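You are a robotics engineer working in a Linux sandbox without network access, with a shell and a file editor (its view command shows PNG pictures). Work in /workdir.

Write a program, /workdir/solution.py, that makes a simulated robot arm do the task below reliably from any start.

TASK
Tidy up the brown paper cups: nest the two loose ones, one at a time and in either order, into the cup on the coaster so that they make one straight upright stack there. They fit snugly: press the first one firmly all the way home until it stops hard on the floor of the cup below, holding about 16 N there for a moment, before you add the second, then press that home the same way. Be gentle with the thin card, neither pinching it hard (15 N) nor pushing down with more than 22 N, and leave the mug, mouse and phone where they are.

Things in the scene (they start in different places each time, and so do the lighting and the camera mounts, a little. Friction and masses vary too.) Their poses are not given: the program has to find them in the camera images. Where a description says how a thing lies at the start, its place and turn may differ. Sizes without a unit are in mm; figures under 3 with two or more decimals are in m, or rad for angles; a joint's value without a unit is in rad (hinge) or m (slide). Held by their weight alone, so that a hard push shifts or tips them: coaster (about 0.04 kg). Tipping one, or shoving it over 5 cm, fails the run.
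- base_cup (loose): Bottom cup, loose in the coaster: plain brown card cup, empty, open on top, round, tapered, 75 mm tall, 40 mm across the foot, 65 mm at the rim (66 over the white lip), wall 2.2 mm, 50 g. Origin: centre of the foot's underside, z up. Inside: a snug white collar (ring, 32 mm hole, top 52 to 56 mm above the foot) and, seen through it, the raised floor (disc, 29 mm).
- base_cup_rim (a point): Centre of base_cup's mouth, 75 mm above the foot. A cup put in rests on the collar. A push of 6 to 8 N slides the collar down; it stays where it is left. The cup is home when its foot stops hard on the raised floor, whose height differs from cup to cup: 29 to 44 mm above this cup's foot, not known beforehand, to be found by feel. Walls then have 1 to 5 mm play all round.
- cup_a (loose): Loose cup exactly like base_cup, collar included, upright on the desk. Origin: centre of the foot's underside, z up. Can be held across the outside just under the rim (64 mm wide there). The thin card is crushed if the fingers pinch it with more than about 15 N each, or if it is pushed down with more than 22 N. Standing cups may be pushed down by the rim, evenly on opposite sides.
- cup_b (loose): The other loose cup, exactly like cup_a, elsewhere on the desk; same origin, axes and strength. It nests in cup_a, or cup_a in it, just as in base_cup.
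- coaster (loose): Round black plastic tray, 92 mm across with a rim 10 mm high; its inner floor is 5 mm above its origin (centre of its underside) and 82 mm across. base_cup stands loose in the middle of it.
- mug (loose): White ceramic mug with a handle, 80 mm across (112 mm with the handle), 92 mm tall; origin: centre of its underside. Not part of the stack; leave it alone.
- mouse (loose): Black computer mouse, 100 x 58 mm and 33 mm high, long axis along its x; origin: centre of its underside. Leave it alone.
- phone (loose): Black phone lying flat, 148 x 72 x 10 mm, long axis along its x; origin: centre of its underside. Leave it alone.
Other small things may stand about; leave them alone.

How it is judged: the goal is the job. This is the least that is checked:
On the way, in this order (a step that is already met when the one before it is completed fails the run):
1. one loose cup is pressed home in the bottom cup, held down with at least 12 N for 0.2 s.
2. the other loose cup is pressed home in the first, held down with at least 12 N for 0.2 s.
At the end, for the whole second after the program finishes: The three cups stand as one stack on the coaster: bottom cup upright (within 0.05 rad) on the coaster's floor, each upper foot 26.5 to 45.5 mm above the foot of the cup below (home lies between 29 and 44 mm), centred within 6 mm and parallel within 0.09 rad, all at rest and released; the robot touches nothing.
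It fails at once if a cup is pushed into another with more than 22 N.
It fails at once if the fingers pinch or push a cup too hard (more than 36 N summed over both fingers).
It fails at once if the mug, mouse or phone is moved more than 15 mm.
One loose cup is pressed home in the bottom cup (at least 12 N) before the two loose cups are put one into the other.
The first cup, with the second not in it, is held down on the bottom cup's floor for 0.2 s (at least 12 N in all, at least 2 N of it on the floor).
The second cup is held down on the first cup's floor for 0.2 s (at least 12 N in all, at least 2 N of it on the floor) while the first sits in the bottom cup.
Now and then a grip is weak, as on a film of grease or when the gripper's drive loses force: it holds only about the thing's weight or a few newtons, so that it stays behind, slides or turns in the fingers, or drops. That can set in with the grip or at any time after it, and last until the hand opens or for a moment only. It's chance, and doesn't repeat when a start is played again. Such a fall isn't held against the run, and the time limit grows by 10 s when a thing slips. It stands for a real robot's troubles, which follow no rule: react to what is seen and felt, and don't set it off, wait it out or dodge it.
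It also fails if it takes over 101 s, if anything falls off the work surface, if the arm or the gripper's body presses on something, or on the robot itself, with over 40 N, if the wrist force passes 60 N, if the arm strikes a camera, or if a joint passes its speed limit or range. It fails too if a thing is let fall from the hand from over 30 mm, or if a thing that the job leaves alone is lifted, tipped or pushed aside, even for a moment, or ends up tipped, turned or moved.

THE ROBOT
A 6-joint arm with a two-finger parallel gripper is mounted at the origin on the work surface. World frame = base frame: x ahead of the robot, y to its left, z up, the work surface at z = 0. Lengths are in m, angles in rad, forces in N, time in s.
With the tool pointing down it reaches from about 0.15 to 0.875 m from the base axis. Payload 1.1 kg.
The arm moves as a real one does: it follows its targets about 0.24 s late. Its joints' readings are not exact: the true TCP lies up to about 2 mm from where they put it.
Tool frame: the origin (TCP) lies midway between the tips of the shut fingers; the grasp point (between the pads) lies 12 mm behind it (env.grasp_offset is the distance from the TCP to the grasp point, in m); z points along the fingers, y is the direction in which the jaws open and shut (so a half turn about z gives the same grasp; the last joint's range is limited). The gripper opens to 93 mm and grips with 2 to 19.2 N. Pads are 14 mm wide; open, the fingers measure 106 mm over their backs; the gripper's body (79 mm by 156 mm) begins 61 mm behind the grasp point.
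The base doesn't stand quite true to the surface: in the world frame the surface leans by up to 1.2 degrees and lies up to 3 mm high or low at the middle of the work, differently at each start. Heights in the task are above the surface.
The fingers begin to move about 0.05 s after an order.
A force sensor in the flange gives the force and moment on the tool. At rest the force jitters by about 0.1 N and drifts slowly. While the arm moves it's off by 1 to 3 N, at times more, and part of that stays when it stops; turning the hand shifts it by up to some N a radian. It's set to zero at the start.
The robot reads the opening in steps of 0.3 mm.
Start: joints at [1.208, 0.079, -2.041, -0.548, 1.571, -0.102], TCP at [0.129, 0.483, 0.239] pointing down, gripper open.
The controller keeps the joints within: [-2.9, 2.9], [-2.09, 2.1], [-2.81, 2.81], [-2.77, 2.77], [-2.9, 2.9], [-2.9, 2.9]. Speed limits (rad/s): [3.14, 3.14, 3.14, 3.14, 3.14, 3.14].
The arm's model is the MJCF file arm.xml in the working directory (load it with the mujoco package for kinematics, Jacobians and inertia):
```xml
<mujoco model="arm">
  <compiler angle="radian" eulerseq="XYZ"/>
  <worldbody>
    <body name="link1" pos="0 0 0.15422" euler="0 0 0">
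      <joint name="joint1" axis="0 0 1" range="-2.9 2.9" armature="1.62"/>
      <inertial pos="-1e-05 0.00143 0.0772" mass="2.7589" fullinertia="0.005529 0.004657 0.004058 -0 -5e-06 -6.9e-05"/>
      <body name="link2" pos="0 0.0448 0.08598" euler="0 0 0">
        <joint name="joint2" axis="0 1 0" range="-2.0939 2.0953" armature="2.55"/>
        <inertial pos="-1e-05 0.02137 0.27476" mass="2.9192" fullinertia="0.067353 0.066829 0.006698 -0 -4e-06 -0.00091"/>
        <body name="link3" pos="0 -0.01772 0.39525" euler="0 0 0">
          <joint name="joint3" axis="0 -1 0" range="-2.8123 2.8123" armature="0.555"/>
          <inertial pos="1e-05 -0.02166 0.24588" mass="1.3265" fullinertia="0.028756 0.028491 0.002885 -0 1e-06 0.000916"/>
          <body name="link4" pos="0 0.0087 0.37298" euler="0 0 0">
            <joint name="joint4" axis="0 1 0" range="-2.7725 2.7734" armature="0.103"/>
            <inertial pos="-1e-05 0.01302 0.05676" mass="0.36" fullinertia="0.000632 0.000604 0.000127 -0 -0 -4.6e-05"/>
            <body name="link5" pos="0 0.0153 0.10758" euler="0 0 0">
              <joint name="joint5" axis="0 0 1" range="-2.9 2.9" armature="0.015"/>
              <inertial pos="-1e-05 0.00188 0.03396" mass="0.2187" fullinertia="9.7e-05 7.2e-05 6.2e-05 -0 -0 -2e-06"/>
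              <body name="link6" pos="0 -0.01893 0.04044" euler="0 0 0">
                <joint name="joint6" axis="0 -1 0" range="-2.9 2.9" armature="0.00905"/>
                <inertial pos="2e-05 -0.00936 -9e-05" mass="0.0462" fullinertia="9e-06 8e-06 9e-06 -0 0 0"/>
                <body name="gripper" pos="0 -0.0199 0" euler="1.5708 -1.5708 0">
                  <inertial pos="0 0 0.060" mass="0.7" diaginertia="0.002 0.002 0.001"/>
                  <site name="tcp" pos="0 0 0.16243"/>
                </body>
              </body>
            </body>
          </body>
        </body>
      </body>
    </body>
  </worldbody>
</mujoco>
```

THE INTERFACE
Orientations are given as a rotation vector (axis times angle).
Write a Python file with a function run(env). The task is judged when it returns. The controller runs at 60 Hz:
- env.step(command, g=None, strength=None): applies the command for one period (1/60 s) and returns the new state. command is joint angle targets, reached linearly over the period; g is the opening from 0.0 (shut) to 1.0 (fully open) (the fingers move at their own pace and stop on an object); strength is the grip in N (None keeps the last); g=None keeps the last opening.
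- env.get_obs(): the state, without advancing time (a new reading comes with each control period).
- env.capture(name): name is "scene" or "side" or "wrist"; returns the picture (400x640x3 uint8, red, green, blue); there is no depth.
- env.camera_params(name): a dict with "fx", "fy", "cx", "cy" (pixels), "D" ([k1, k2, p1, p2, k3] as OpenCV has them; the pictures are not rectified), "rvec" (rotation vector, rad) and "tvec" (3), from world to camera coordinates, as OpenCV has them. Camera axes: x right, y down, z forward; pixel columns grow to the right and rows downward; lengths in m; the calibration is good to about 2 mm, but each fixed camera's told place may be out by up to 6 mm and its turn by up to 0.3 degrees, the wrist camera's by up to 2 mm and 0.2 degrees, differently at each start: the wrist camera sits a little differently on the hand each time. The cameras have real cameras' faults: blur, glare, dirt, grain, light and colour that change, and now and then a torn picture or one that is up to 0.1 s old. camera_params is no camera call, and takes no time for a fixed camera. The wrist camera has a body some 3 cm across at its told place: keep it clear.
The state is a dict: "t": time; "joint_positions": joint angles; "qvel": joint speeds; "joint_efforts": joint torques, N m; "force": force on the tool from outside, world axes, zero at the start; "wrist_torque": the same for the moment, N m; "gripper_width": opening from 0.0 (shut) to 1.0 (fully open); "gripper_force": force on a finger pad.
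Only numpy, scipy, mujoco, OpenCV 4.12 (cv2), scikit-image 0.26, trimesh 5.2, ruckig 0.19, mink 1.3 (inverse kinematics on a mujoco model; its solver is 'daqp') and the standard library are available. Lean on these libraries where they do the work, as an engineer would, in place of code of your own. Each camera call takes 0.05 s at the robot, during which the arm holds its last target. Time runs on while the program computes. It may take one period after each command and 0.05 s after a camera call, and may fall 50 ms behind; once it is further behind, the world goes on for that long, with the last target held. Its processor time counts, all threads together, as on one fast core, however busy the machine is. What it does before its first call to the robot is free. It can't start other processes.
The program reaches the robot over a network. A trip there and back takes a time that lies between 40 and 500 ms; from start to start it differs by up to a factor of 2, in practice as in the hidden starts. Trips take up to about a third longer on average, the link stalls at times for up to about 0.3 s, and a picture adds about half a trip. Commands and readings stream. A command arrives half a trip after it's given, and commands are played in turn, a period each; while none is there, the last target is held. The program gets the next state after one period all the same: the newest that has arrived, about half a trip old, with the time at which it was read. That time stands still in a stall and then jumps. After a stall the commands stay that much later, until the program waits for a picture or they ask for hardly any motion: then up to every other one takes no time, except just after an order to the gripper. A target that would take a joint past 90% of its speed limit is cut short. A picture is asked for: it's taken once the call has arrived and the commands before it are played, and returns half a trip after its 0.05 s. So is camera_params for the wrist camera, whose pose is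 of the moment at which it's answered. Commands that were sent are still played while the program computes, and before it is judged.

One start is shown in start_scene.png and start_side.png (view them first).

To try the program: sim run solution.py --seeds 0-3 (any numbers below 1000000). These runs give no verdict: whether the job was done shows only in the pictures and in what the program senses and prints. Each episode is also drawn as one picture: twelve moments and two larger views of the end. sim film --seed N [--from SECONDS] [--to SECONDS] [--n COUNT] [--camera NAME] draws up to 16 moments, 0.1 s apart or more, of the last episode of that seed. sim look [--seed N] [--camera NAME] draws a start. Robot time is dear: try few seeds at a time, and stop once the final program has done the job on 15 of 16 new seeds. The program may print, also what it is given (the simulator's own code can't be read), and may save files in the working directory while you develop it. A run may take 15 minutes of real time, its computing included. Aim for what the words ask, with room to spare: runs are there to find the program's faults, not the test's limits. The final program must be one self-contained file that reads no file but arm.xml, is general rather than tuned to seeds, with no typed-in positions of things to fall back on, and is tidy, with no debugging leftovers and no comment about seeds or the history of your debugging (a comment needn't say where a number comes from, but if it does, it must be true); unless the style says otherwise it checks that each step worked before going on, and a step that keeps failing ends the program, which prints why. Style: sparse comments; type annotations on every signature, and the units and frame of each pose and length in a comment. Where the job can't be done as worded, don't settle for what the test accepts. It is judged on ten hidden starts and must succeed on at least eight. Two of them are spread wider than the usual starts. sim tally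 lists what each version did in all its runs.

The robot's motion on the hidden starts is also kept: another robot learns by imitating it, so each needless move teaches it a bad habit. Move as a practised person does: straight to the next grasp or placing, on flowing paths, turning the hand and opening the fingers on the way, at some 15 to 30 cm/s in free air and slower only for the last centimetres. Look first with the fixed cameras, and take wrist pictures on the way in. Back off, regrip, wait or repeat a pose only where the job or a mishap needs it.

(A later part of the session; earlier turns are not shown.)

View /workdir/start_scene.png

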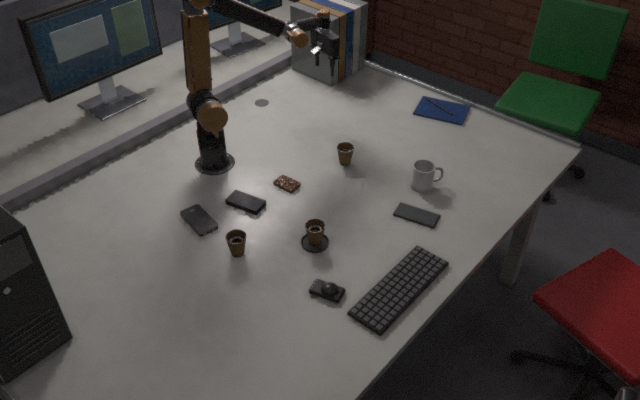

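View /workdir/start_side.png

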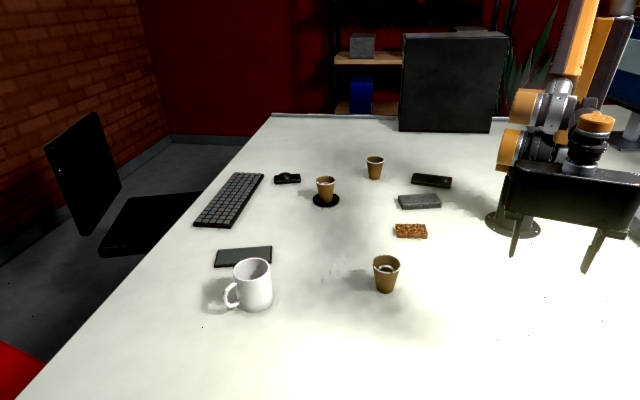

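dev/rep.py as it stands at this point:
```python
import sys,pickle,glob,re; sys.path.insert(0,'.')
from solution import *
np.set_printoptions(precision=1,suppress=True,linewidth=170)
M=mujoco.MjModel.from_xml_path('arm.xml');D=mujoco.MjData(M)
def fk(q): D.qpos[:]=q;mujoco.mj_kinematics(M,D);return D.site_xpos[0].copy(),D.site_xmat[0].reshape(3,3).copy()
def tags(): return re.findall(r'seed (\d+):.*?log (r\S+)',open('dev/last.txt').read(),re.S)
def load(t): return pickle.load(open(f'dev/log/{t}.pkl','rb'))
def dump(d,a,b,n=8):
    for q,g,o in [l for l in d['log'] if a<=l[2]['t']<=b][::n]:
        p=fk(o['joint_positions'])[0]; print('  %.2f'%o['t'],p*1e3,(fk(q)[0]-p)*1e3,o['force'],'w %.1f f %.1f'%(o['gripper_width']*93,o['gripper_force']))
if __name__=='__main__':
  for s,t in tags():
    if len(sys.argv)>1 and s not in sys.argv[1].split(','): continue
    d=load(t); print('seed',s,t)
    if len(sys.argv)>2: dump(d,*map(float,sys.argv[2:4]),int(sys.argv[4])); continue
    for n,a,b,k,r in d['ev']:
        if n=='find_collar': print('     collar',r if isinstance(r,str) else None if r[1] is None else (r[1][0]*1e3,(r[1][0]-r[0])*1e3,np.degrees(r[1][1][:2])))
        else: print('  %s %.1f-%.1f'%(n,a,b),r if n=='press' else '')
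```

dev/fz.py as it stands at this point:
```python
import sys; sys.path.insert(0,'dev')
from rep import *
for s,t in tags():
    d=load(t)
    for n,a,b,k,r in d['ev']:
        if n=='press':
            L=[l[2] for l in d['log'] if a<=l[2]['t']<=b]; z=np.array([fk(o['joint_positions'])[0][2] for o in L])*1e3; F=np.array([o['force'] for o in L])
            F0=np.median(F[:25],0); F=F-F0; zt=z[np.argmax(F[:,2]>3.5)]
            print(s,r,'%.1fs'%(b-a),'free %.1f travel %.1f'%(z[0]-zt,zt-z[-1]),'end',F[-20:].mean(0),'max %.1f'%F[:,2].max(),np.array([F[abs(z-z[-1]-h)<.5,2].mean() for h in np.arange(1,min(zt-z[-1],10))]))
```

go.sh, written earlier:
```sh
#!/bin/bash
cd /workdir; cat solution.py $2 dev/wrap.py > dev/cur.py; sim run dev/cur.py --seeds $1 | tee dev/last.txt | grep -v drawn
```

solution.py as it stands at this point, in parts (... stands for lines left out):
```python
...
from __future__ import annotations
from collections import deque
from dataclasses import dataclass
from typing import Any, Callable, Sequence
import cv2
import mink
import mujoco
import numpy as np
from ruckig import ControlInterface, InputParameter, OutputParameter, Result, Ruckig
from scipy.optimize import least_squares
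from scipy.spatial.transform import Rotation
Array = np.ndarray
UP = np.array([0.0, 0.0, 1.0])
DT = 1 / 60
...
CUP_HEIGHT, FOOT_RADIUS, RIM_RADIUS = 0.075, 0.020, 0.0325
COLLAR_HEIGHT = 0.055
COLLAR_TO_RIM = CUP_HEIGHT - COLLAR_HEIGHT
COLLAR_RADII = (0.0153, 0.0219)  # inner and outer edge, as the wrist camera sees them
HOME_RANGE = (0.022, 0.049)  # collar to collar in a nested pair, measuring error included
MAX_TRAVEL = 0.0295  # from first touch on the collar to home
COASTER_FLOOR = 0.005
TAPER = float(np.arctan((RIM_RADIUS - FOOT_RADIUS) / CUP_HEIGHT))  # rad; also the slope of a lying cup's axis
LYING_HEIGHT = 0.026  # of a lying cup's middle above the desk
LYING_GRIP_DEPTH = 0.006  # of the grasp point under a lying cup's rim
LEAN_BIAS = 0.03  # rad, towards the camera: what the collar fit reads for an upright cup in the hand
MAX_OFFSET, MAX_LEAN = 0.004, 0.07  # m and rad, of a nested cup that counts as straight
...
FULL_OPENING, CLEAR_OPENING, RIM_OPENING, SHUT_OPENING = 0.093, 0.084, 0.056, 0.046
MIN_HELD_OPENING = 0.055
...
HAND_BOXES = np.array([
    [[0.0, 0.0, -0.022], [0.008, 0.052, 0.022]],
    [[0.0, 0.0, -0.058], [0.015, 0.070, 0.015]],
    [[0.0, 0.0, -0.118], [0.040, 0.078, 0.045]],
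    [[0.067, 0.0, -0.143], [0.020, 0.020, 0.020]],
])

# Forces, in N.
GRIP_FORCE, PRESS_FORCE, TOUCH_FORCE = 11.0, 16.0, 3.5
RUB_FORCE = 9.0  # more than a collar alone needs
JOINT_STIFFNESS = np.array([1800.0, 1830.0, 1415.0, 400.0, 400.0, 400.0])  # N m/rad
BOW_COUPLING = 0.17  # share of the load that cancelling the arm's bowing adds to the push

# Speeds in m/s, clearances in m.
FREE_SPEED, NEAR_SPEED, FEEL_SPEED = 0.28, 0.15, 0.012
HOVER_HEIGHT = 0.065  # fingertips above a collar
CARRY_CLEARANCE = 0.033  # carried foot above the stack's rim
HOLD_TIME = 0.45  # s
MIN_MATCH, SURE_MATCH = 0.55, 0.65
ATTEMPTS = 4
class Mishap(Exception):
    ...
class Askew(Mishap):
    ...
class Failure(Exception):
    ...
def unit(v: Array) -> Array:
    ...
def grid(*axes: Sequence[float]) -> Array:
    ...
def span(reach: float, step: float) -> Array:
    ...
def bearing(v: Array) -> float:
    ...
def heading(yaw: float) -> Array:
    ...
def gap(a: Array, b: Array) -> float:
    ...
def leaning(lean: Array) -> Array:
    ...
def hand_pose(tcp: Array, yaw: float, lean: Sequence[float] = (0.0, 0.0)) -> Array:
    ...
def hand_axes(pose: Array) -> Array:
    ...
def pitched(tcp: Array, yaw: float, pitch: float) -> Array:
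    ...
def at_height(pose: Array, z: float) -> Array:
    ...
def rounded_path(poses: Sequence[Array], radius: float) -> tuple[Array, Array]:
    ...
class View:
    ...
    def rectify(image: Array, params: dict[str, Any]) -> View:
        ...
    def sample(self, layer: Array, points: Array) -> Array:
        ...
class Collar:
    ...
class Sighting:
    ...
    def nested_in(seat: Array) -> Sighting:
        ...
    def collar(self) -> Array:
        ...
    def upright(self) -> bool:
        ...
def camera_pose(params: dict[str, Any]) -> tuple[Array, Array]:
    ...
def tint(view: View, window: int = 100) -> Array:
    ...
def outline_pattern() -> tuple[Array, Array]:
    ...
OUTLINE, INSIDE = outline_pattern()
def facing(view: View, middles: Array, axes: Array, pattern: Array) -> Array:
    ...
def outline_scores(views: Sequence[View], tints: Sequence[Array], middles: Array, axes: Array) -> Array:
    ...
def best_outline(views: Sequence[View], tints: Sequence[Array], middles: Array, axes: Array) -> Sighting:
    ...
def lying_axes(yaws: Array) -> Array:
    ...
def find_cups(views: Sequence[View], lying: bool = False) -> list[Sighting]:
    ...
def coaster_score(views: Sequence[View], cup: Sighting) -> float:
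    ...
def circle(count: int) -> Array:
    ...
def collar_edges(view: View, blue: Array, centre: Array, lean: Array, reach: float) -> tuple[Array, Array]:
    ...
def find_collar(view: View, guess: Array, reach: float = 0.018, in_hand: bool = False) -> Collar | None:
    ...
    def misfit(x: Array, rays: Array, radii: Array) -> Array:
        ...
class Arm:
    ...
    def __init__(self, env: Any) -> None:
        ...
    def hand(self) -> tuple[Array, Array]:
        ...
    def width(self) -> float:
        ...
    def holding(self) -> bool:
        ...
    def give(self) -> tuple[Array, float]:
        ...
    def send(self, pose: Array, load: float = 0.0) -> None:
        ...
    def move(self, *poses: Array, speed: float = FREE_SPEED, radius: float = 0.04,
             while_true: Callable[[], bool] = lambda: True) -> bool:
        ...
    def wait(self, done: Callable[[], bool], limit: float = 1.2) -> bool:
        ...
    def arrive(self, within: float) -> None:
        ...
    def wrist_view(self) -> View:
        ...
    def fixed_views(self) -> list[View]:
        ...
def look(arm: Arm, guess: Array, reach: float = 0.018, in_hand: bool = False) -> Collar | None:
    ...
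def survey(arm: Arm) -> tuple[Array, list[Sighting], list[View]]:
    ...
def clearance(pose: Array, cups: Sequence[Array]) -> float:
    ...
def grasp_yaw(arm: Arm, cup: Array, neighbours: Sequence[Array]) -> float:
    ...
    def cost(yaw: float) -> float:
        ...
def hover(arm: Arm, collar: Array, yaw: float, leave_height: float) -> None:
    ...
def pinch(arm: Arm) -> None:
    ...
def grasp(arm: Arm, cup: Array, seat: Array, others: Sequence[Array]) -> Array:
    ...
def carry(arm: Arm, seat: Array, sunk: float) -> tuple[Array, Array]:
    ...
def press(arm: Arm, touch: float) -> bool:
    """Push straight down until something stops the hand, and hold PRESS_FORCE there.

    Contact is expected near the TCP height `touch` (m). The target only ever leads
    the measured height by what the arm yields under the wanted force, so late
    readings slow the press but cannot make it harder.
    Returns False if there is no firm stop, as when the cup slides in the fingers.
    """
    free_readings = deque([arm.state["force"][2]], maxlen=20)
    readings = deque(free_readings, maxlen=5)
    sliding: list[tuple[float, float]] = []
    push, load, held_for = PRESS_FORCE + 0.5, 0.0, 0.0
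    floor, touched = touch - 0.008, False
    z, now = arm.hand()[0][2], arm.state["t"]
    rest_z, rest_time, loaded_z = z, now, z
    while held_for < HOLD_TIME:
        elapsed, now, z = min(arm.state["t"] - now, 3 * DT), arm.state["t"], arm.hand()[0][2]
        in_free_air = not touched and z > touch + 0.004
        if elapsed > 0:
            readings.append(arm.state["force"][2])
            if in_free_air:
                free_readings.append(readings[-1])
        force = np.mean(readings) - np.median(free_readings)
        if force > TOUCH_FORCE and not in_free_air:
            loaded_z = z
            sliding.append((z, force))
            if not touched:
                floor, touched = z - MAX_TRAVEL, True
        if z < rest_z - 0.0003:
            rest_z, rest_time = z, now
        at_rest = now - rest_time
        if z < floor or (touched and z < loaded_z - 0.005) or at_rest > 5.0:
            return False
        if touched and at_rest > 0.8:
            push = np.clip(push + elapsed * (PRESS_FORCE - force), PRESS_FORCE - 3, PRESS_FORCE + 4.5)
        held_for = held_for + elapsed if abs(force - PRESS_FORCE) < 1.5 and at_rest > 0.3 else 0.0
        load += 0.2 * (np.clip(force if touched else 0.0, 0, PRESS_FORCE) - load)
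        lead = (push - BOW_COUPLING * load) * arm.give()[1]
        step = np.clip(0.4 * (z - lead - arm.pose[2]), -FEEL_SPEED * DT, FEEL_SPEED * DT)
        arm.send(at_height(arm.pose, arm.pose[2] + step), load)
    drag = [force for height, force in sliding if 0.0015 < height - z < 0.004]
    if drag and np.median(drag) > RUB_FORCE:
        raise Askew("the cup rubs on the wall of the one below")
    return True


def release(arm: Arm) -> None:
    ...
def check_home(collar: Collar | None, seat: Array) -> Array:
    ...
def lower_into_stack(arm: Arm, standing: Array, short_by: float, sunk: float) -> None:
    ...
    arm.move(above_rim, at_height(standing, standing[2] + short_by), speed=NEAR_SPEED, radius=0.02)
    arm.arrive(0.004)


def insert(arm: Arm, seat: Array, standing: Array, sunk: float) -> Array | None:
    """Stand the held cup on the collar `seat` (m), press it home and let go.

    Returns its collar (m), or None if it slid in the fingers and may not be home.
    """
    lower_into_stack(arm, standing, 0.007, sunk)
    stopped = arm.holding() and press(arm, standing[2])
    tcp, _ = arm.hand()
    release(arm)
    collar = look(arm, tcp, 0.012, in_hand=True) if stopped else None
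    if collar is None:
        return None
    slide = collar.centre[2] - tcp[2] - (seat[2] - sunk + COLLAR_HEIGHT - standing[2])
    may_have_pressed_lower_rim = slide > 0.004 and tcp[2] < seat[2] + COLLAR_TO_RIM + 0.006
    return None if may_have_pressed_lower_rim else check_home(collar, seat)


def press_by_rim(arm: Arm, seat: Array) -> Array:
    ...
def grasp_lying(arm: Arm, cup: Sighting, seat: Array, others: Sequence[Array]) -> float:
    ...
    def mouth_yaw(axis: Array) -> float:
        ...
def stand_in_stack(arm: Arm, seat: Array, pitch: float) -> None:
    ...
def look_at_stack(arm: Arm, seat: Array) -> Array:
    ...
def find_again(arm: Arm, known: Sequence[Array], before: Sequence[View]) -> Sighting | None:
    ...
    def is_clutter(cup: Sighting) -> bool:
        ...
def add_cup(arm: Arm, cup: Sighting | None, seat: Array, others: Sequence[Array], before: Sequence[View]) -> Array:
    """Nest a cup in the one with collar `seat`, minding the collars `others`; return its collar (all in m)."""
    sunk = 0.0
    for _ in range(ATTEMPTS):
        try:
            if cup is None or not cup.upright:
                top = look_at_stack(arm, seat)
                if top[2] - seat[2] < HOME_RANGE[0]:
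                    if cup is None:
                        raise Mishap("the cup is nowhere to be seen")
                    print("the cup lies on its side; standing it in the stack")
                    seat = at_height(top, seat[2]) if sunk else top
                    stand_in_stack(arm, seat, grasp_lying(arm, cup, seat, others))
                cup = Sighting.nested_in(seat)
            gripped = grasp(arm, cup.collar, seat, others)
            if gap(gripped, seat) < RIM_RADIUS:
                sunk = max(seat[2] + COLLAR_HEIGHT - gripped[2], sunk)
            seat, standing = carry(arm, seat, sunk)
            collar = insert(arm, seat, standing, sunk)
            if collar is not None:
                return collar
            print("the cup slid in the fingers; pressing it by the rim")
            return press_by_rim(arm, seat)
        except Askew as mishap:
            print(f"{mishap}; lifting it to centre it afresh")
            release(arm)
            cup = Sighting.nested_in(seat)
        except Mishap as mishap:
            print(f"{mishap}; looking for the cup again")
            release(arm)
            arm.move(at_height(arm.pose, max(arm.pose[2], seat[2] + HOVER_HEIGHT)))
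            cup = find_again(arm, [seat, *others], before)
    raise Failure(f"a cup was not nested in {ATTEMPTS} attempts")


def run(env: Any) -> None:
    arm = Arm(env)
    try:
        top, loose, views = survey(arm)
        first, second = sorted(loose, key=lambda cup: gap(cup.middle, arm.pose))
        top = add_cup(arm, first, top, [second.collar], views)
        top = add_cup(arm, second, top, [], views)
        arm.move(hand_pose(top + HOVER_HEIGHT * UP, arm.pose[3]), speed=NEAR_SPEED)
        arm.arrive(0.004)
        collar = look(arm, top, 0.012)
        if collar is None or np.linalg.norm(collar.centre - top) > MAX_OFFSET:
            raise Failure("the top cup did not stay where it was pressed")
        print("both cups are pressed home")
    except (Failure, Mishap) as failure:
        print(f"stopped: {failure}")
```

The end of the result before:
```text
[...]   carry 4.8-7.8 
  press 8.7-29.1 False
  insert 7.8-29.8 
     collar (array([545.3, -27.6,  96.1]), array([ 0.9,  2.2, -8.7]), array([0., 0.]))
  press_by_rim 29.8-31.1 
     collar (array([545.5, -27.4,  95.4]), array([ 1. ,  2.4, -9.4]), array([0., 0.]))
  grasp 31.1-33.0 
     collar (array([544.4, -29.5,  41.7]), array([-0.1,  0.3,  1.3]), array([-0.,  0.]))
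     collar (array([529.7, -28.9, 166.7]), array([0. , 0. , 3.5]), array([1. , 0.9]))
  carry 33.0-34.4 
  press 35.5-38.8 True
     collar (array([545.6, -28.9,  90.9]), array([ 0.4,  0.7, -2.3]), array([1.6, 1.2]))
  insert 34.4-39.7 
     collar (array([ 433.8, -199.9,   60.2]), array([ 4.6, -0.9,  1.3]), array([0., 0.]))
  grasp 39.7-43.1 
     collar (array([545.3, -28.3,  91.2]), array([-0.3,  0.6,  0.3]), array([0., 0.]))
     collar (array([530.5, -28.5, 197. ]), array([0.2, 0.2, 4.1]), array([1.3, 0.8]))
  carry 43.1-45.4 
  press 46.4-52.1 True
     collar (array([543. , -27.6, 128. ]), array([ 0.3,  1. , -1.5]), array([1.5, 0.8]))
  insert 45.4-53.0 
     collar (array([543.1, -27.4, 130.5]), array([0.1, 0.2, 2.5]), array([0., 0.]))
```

```bash
cd /workdir; python dev/rep.py 4 45.3 54.5 14
```

```text
seed 4 r1799216649_540
  45.44 [530.3 -28.6 198.9] [ 0.3  0.6 -0. ] [ 0.1  2.6 -0.5] w 64.1 f 11.0
  45.67 [530.6 -28.2 198.9] [  6.8  -0.1 -11.1] [ 0.2  2.4 -0.3] w 64.1 f 11.0
  45.89 [533.6 -27.9 195.8] [  8.4  -0.6 -36.9] [-0.   3.1  0.2] w 64.1 f 11.0
  46.14 [541.  -27.6 173.1] [  1.   -0.9 -17.9] [ 0.5  2.5 -0. ] w 64.1 f 11.0
  46.38 [542.  -28.1 158.1] [ 0.  -0.4 -3.2] [ 0.3  3.  -0.3] w 64.1 f 11.0
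  46.61 [542.2 -28.4 156. ] [-0.2 -0.1 -3.8] [ 0.3  3.1 -0.2] w 64.1 f 11.0
  46.81 [542.1 -28.5 154. ] [-0.1 -0.  -4.7] [ 0.6  3.5 -0.2] w 64.1 f 11.0
  47.08 [542.  -28.5 150.7] [-0.   0.  -4.1] [ 0.4  3.  -0.3] w 64.1 f 11.0
  47.27 [542.  -28.5 148.5] [-0.   0.  -4.8] [ 0.4  2.8 -0.4] w 64.1 f 11.0
  47.53 [543.4 -28.7 147.4] [-1.7  0.3 -5.4] [0.  2.5 5.7] w 64.1 f 11.0
  47.76 [543.7 -28.8 146.1] [-3.1  0.5 -5. ] [0.7 2.5 6.2] w 64.1 f 11.0
  48.01 [543.3 -28.7 144.6] [-2.8  0.5 -5. ] [0.7 2.8 6.2] w 64.1 f 11.0
  48.24 [542.6 -28.6 143.2] [-2.1  0.4 -4.7] [0.7 2.3 6.1] w 64.1 f 11.0
  48.48 [542.4 -28.6 141.7] [-1.9  0.4 -4.9] [1.4 2.6 6.2] w 64.1 f 11.0
  48.60 [542.4 -28.6 140.9] [-1.9  0.4 -5.1] [1.  2.6 6.3] w 64.1 f 11.0
  48.93 [542.3 -28.6 138.9] [-1.9  0.4 -4.8] [1.1 2.8 6.1] w 64.1 f 11.0
  49.15 [542.3 -28.6 138.3] [-1.9  0.4 -5. ] [0.8 2.7 6.4] w 64.1 f 11.0
  49.39 [542.3 -28.6 136.6] [-1.9  0.4 -4.8] [1.  2.5 6.5] w 64.1 f 11.0
  49.63 [542.3 -28.6 135.4] [-1.9  0.4 -4.8] [1.2 2.3 6.3] w 64.1 f 11.0
  49.86 [542.3 -28.6 134. ] [-1.9  0.4 -4.9] [0.9 2.4 6.4] w 64.1 f 11.0
  50.11 [542.3 -28.6 132.6] [-1.9  0.4 -4.8] [0.9 2.3 6.4] w 64.1 f 11.0
  50.32 [542.3 -28.6 131.4] [-1.8  0.4 -4.9] [0.6 2.3 6.2] w 64.1 f 11.0
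  50.58 [542.4 -28.6 129.9] [-1.9  0.4 -4.9] [0.9 2.5 7. ] w 64.1 f 11.0
  50.81 [543.3 -28.8 129.8] [-3.4  0.6 -4.9] [ 0.6  2.6 10.2] w 64.1 f 11.0
  51.05 [543.9 -28.8 129.7] [-4.7  0.8 -4.8] [ 0.1  3.1 12.5] w 64.1 f 11.0
  51.24 [543.8 -28.8 129.7] [-4.8  0.8 -4.7] [ 0.2  3.2 13.2] w 64.1 f 11.0
  51.49 [543.6 -28.8 129.5] [-5.3  0.8 -4.5] [ 0.4  3.4 16.5] w 64.1 f 11.0
  51.74 [543.1 -28.7 129.5] [-4.9  0.8 -4.5] [ 0.7  3.1 15.6] w 64.1 f 11.0
  51.96 [542.8 -28.6 129.5] [-4.6  0.7 -4.5] [ 1.1  2.9 15.9] w 64.1 f 11.0
  52.21 [542.7 -28.6 129.5] [-1.9  0.3 -1.6] [ 1.1  3.  15.8] w 64.1 f 11.0
  52.44 [542.8 -28.6 129.6] [-0.8  0.2 -0.1] [ 1.   3.1 13.4] w 64.1 f 11.0
  52.68 [541.8 -28.4 128.7] [ 0.2 -0.1  0.8] [ 0.4  2.8 -0.1] w 68.8 f 0.0
  53.14 [541.2 -28.3 128.2] [ 0.9 -0.1  8.9] [0.6 2.9 0.4] w 83.9 f 0.0
  53.39 [541.5 -28.5 131.8] [ 1.2  0.6 38.3] [ 0.8  3.  -0.7] w 83.9 f 0.0
  53.62 [542.5 -29.1 153.1] [ 0.5  1.6 39.4] [1.3 3.5 0.1] w 83.9 f 0.0
  53.86 [543.6 -28.8 182.2] [-0.5  1.2 10.8] [0.4 3.1 0.1] w 83.9 f 0.0
```

```bash
cd /workdir; python - <<'E'
s=open('solution.py').read()
def rep(a,b):
    global s
    assert s.count(a)==1,a; s=s.replace(a,b)
rep("RUB_FORCE = 9.0","RUB_FORCE = 10.0")
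rep("    sliding: list[tuple[float, float]] = []\n","")
rep("            sliding.append((z, force))\n","")
rep('''    drag = [force for height, force in sliding if 0.0015 < height - z < 0.004]
    if drag and np.median(drag) > RUB_FORCE:
        raise Askew("the cup rubs on the wall of the one below")
''','')
rep("rest_z, rest_time, loaded_z = z, now, z","rest_z, rest_time, loaded_z, easy_z = z, now, z, z")
rep("        if z < rest_z - 0.0003:","        if force < RUB_FORCE:\n            easy_z = z\n        if z < rest_z - 0.0003:")
rep("        if z < floor or (touched and z < loaded_z - 0.005) or at_rest > 5.0:","        slipping, dragging = touched and z < loaded_z - 0.005, z < easy_z - 0.002\n        if z < floor or slipping or dragging or at_rest > 5.0:")
rep("    Returns False if there is no firm stop, as when the cup slides in the fingers.","    Returns False if there is no hard stop: the cup slides in the fingers or drags on a wall.")
rep("Returns its collar (m), or None if it slid in the fingers and may not be home.","Returns its collar (m), or None if it slid or dragged and may not be home.")
rep('print("the cup slid in the fingers; pressing it by the rim")','print("the cup slid or dragged in the grip; trying to press it by the rim")')
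rep("np.linalg.norm(collar.centre - top) > MAX_OFFSET","gap(collar.centre, top) > MAX_OFFSET or abs(collar.centre[2] - top[2]) > 0.006")
open('solution.py','w').write(s)
E
cat > dev/h_drop2.py <<'E'

def _hook(E,q,g,st):
    k=[e for e in E.ev if e[0]=='grasp']
    if len(k)==2 and 70<len(E.log)-k[1][3]<80: g=.8
    return q,g,st
E
cat > dev/h_drop3.py <<'E'

def _hook(E,q,g,st):
    k=[e for e in E.ev if e[0]=='grasp']; c=[e for e in E.ev if e[0]=='carry']
    if len(k)==1 and len(c)==1 and 2<len(E.log)-c[0][3]<40: g=.8
    return q,g,st
E
R(){ dev/go.sh $1 $2; python dev/fz.py; python dev/rep.py | grep -v -E 'hover|pinch|release'; cp dev/last.txt dev/last_$1.txt; }; R 4 dev/h_drop.py; R 9 dev/h_drop2.py; R 10 dev/h_drop3.py
```

```text
seed 4: ran (52.0 s, 0.36 s of it while the program computed)
  peaks (forces smoothed over 0.04 s; joint_speed as a share of its limit): {'wrist_N': 17.04, 'joint_speed': 0.33}
  printed:
    the cup slipped out of the fingers; looking for the cup again
    the cup lies on its side; standing it in the stack
    both cups are pressed home
    log r1799216797_540
1 run
4 True 9.6s free 15.3 travel 26.0 end [-0.6  1.1 14.9] max 16.1 [7.2 6.4 6.2 6.4 6.5 6.3 6.2 6.4 6.5]
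4 True 5.3s free 12.5 travel 17.4 end [-0.1  0.7 15.7] max 17.6 [6.6 6.6 6.4 6.6 6.7 6.6 6.6 6.6 6.4]
seed 4 r1799216797_540
  survey 0.1-0.6 
     collar (array([570. , 367.7,  55.3]), array([ 8.5, -2.5, -1.7]), array([0., 0.]))
  grasp 0.6-4.9 
  carry 4.9-7.2 
  find_again 7.9-8.6 
     collar (array([545.5, -29.9,  64.2]), array([ 4.9, -0.6, -0.4]), array([ 0., -0.]))
  look_at_stack 8.6-9.7 
  grasp_lying 9.7-14.1 
  stand_in_stack 14.1-20.1 
     collar (array([545.5, -27.5, 117.2]), array([ 0. ,  2.5, 10.1]), array([ 0., -0.]))
  grasp 20.1-23.2 
     collar (array([541.4, -31.1,  65.5]), array([-4.1, -1.1,  3.3]), array([0., 0.]))
     collar (array([546.1, -16.3, 169.1]), array([-0.5, -1.1,  3.7]), array([1. , 1.6]))
  carry 23.2-24.5 
  press 25.4-35.0 True
     collar (array([543.1, -30.7,  90.5]), array([-0.3, -0.7, -1.8]), array([0.7, 1.6]))
  insert 24.5-35.9 
     collar (array([ 430.2, -201.5,   60. ]), array([ 1. , -2.4,  1.1]), array([0., 0.]))
  grasp 35.9-39.3 
     collar (array([543.2, -30.4,  92.2]), array([0.2, 0.4, 1.7]), array([0., 0.]))
     collar (array([544. , -15.5, 197.3]), array([-0.1,  0.9,  4.8]), array([0.4, 1.9]))
  carry 39.3-41.8 
  press 42.7-48.0 True
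     collar (array([544.9, -29.3, 128.8]), array([ 0.9,  1.8, -0.3]), array([0.9, 2. ]))
  insert 41.8-49.3 
     collar (array([544.4, -29.4, 129.8]), array([-0.5, -0. ,  1.1]), array([0., 0.]))
seed 9: ran (38.34 s, 0.35 s of it while the program computed)
  peaks (forces smoothed over 0.04 s; joint_speed as a share of its limit): {'wrist_N': 16.71, 'joint_speed': 0.2}
  printed:
    the cup slipped out of the fingers; looking for the cup again
    both cups are pressed home
    log r1799216874_600
1 run
9 True 5.6s free 12.1 travel 19.2 end [ 0.7  0.1 15.4] max 17.2 [6.5 6.2 6.4 6.5 6.4 6.7 6.7 6.6 6.5]
9 True 5.5s free 13.4 travel 20.7 end [-0.4 -0.3 16. ] max 16.9 [6.5 6.5 6.6 6.6 6.4 6.3 6.3 6.3 6.4]
seed 9 r1799216874_600
  survey 0.1-0.7 
     collar (array([428.7, 310.6,  55.9]), array([ 4.7, -9.8,  4.3]), array([0., 0.]))
  grasp 0.7-4.5 
     collar (array([607.9, -69. ,  62.2]), array([  7. , -11.9,   8.8]), array([0., 0.]))
     collar (array([585.1, -55.5, 159.9]), array([-0.7, -0.1,  4.4]), array([ 0.5, -0.6]))
  carry 4.5-7.5 
  press 8.4-14.0 True
     collar (array([608.5, -68.5,  96.5]), array([-0.8,  0.6, -1.4]), array([1.3, 0.6]))
  insert 7.5-15.0 
     collar (array([ 470. , -353.5,   57.8]), array([ 2.3, -7.7,  5. ]), array([0., 0.]))
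  grasp 15.0-18.8 
  carry 18.8-20.9 
  find_again 21.6-22.4 
     collar (array([ 519.1, -238.9,   55. ]), array([ 2.5, -8.8,  4.1]), array([0., 0.]))
  grasp 22.4-25.6 
     collar (array([608.5, -68. ,  96.4]), array([-0. ,  0.5, -0.1]), array([-0., -0.]))
     collar (array([593.2, -68.9, 203.4]), array([-0.1, -0.6,  4.9]), array([ 0.4, -0.3]))
  carry 25.6-28.0 
  press 29.0-34.5 True
     collar (array([608.6, -67.6, 128.4]), array([-0.7,  0.1, -0.8]), array([0.7, 0.6]))
  insert 28.0-35.5 
     collar (array([609. , -68. , 130.7]), array([ 0.4, -0.4,  2.3]), array([0., 0.]))
seed 10: ran (13.37 s, 0.38 s of it while the program computed)
  peaks (forces smoothed over 0.04 s; joint_speed as a share of its limit): {'wrist_N': 2.24, 'joint_speed': 0.16}
  printed:
    the cup slid or dragged in the grip; trying to press it by the rim
    the cup is not in the stack; looking for the cup again
    stopped: the stack is no longer standing
    log r1799216909_525
1 run
seed 10 r1799216909_525
  survey 0.0-0.4 
     collar (array([526.2, 317.6,  59. ]), array([-3. , -8.1, -3. ]), array([ 0., -0.]))
  grasp 0.4-4.4 
     collar (array([522.1,  -4.2,  60.4]), array([-3.1, -7.4, -3.9]), array([ 0., -0.]))
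     collar (array([509.2,   5.2, 170. ]), array([-1.1,  1.5,  3.6]), array([ 0.9, -0.1]))
  carry 4.4-7.1 
  insert 7.1-8.8 
     collar None
     collar None
     collar None
  press_by_rim 8.8-10.1 
  find_again 10.1-10.7 
     collar None
     collar None
     collar None
     collar None
     collar None
     collar None
  look_at_stack 10.7-12.0
```

```bash
cd /workdir; sim film --seed 10 --from 7 --to 12 --n 8 --camera side | tee dev/o; cp $(grep -o '/workdir.*png' dev/o) dev/f.png; python - <<'E'
import sys; sys.path.insert(0,'dev')
from rep import *
d=load(tags()[0][1]); P=[p[1] for p in d['pics'] if p[0]=='wrist']
cv2.imwrite('dev/w.png',np.hstack([P[1],P[2],P[-1]])[...,::-1])
E
```

View /workdir/dev/w.png

```text
picture: /workdir/pics/part_3_10.png
```

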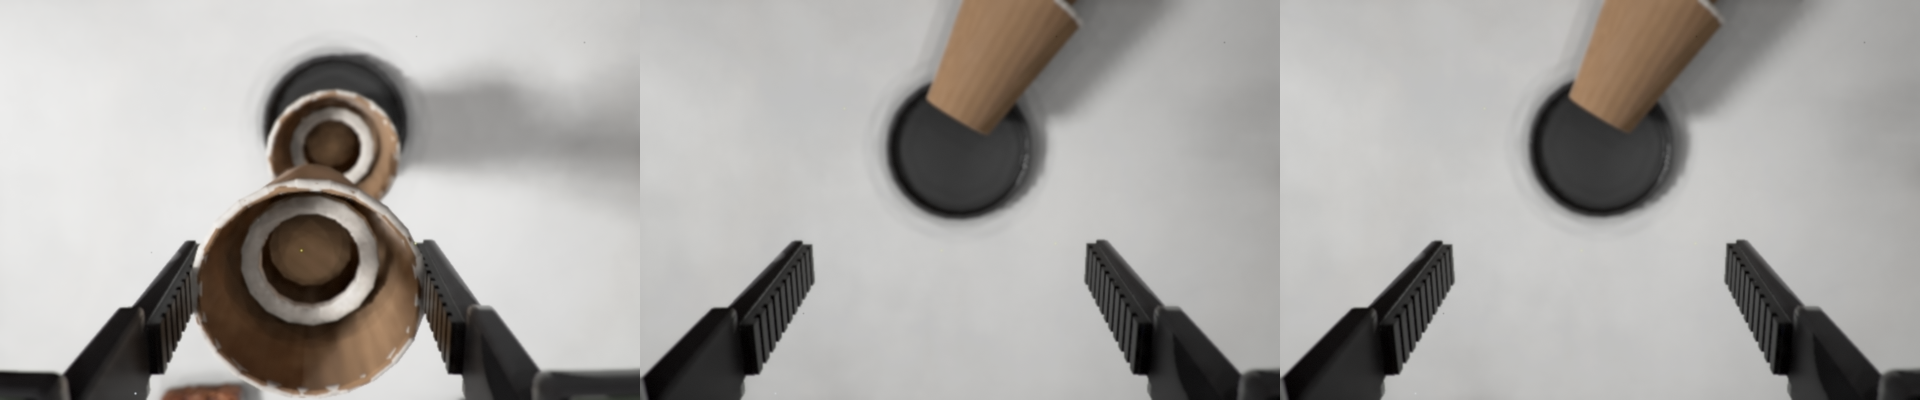

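```bash
cd /workdir; cat > dev/t5.py <<'E'
import sys; sys.path.insert(0,'dev')
from rep import *
import solution
solution.MIN_MATCH=.3
A=[[View.rectify(*pickle.load(open(f,'rb'))[n]) for n in('scene','side')] for f in sorted(glob.glob('dev/data/s*.pkl'))]
for V in A:
    c=find_cups(V)[:3]; out=[]
    for v in V:
        s=find_cups([v]); out.append(' '.join('%.2f%s'%(x.score,'*' if min(gap(x.middle,y.middle) for y in c)<.025 else ' ') for x in s[:5])+' e%.0f '%(1e3*max(min(gap(x.middle,y.middle) for x in s) for y in c))+str([round(coaster_score([v],x),1) for x in s[:3]]))
    print(' | '.join(out))
E
python dev/t5.py
```

```text
0.93* 0.91  0.89* 0.70  0.51  e26 [0.1, 0.1, 1.0] | 0.97* 0.95* 0.82  0.74* 0.73  e13 [0.0, 0.1, 0.0]
0.95* 0.93* 0.93* 0.58  0.55  e6 [1.1, 0.1, 0.1] | 0.95* 0.94* 0.93* 0.78  0.75  e4 [0.0, 0.1, 2.2]
0.90* 0.72* 0.69* 0.60  0.52  e13 [0.1, 0.1, 0.5] | 0.95* 0.89* 0.81* 0.62  0.55  e10 [0.0, 0.1, 1.1]
0.92* 0.88* 0.73* 0.58  0.51  e14 [0.1, 0.1, 0.4] | 0.97* 0.97* 0.96* 0.75  0.49  e13 [0.1, 2.8, 0.1]
0.91* 0.91* 0.89* 0.71  0.55  e15 [0.1, 0.1, 1.0] | 0.98* 0.91* 0.87* 0.70  0.52  e5 [0.1, 0.1, 1.6]
0.93* 0.92* 0.92* 0.61  0.58  e10 [0.1, 0.1, 1.3] | 0.92* 0.89* 0.83* 0.64  0.54  e14 [0.0, 0.0, 0.1]
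0.90* 0.89* 0.88* 0.70  0.52  e15 [0.1, 0.6, 0.1] | 0.96* 0.93* 0.76  0.68* 0.53  e5 [0.2, 0.0, 0.3]
0.92* 0.91* 0.89* 0.74  0.56  e19 [1.0, 0.1, 0.1] | 0.90* 0.67* 0.64  0.61* 0.45  e14 [0.0, 0.0, 0.0]
0.92* 0.92* 0.91* 0.59  0.59  e17 [1.0, 0.1, 0.1] | 0.97* 0.96* 0.95* 0.74  0.58  e13 [0.1, 0.1, 2.3]
0.93* 0.93* 0.93* 0.66  0.53  e10 [1.3, 0.1, 0.1] | 0.94* 0.93* 0.84* 0.77  0.61  e19 [0.1, 0.0, 0.5]
0.92* 0.91* 0.91* 0.67  0.58  e13 [0.1, 0.1, 1.1] | 0.98* 0.97* 0.96* 0.72  0.60  e10 [2.5, 0.1, 0.1]
0.93* 0.92* 0.91* 0.60  0.52  e12 [0.1, 1.0, 0.1] | 0.95* 0.76* 0.75  0.67* 0.53  e22 [0.0, 0.0, 0.0]
0.92* 0.90* 0.86* 0.61  0.58  e13 [0.1, 0.0, 0.6] | 0.95* 0.95* 0.95* 0.77  0.75  e7 [0.0, 0.1, 2.0]
0.93* 0.93* 0.84* 0.67  0.50  e2 [0.1, 0.1, 1.1] | 0.97* 0.97* 0.96* 0.77  0.51  e8 [0.1, 0.1, 2.6]
0.93* 0.93* 0.81* 0.51  0.48  e11 [0.1, 0.1, 1.1] | 0.94* 0.93* 0.86* 0.69  0.50  e7 [0.0, 0.0, 0.9]
0.93* 0.92* 0.92* 0.61  0.53  e5 [1.2, 0.1, 0.1] | 0.95* 0.89* 0.88* 0.68  0.56  e9 [0.0, 0.7, 0.1]
```

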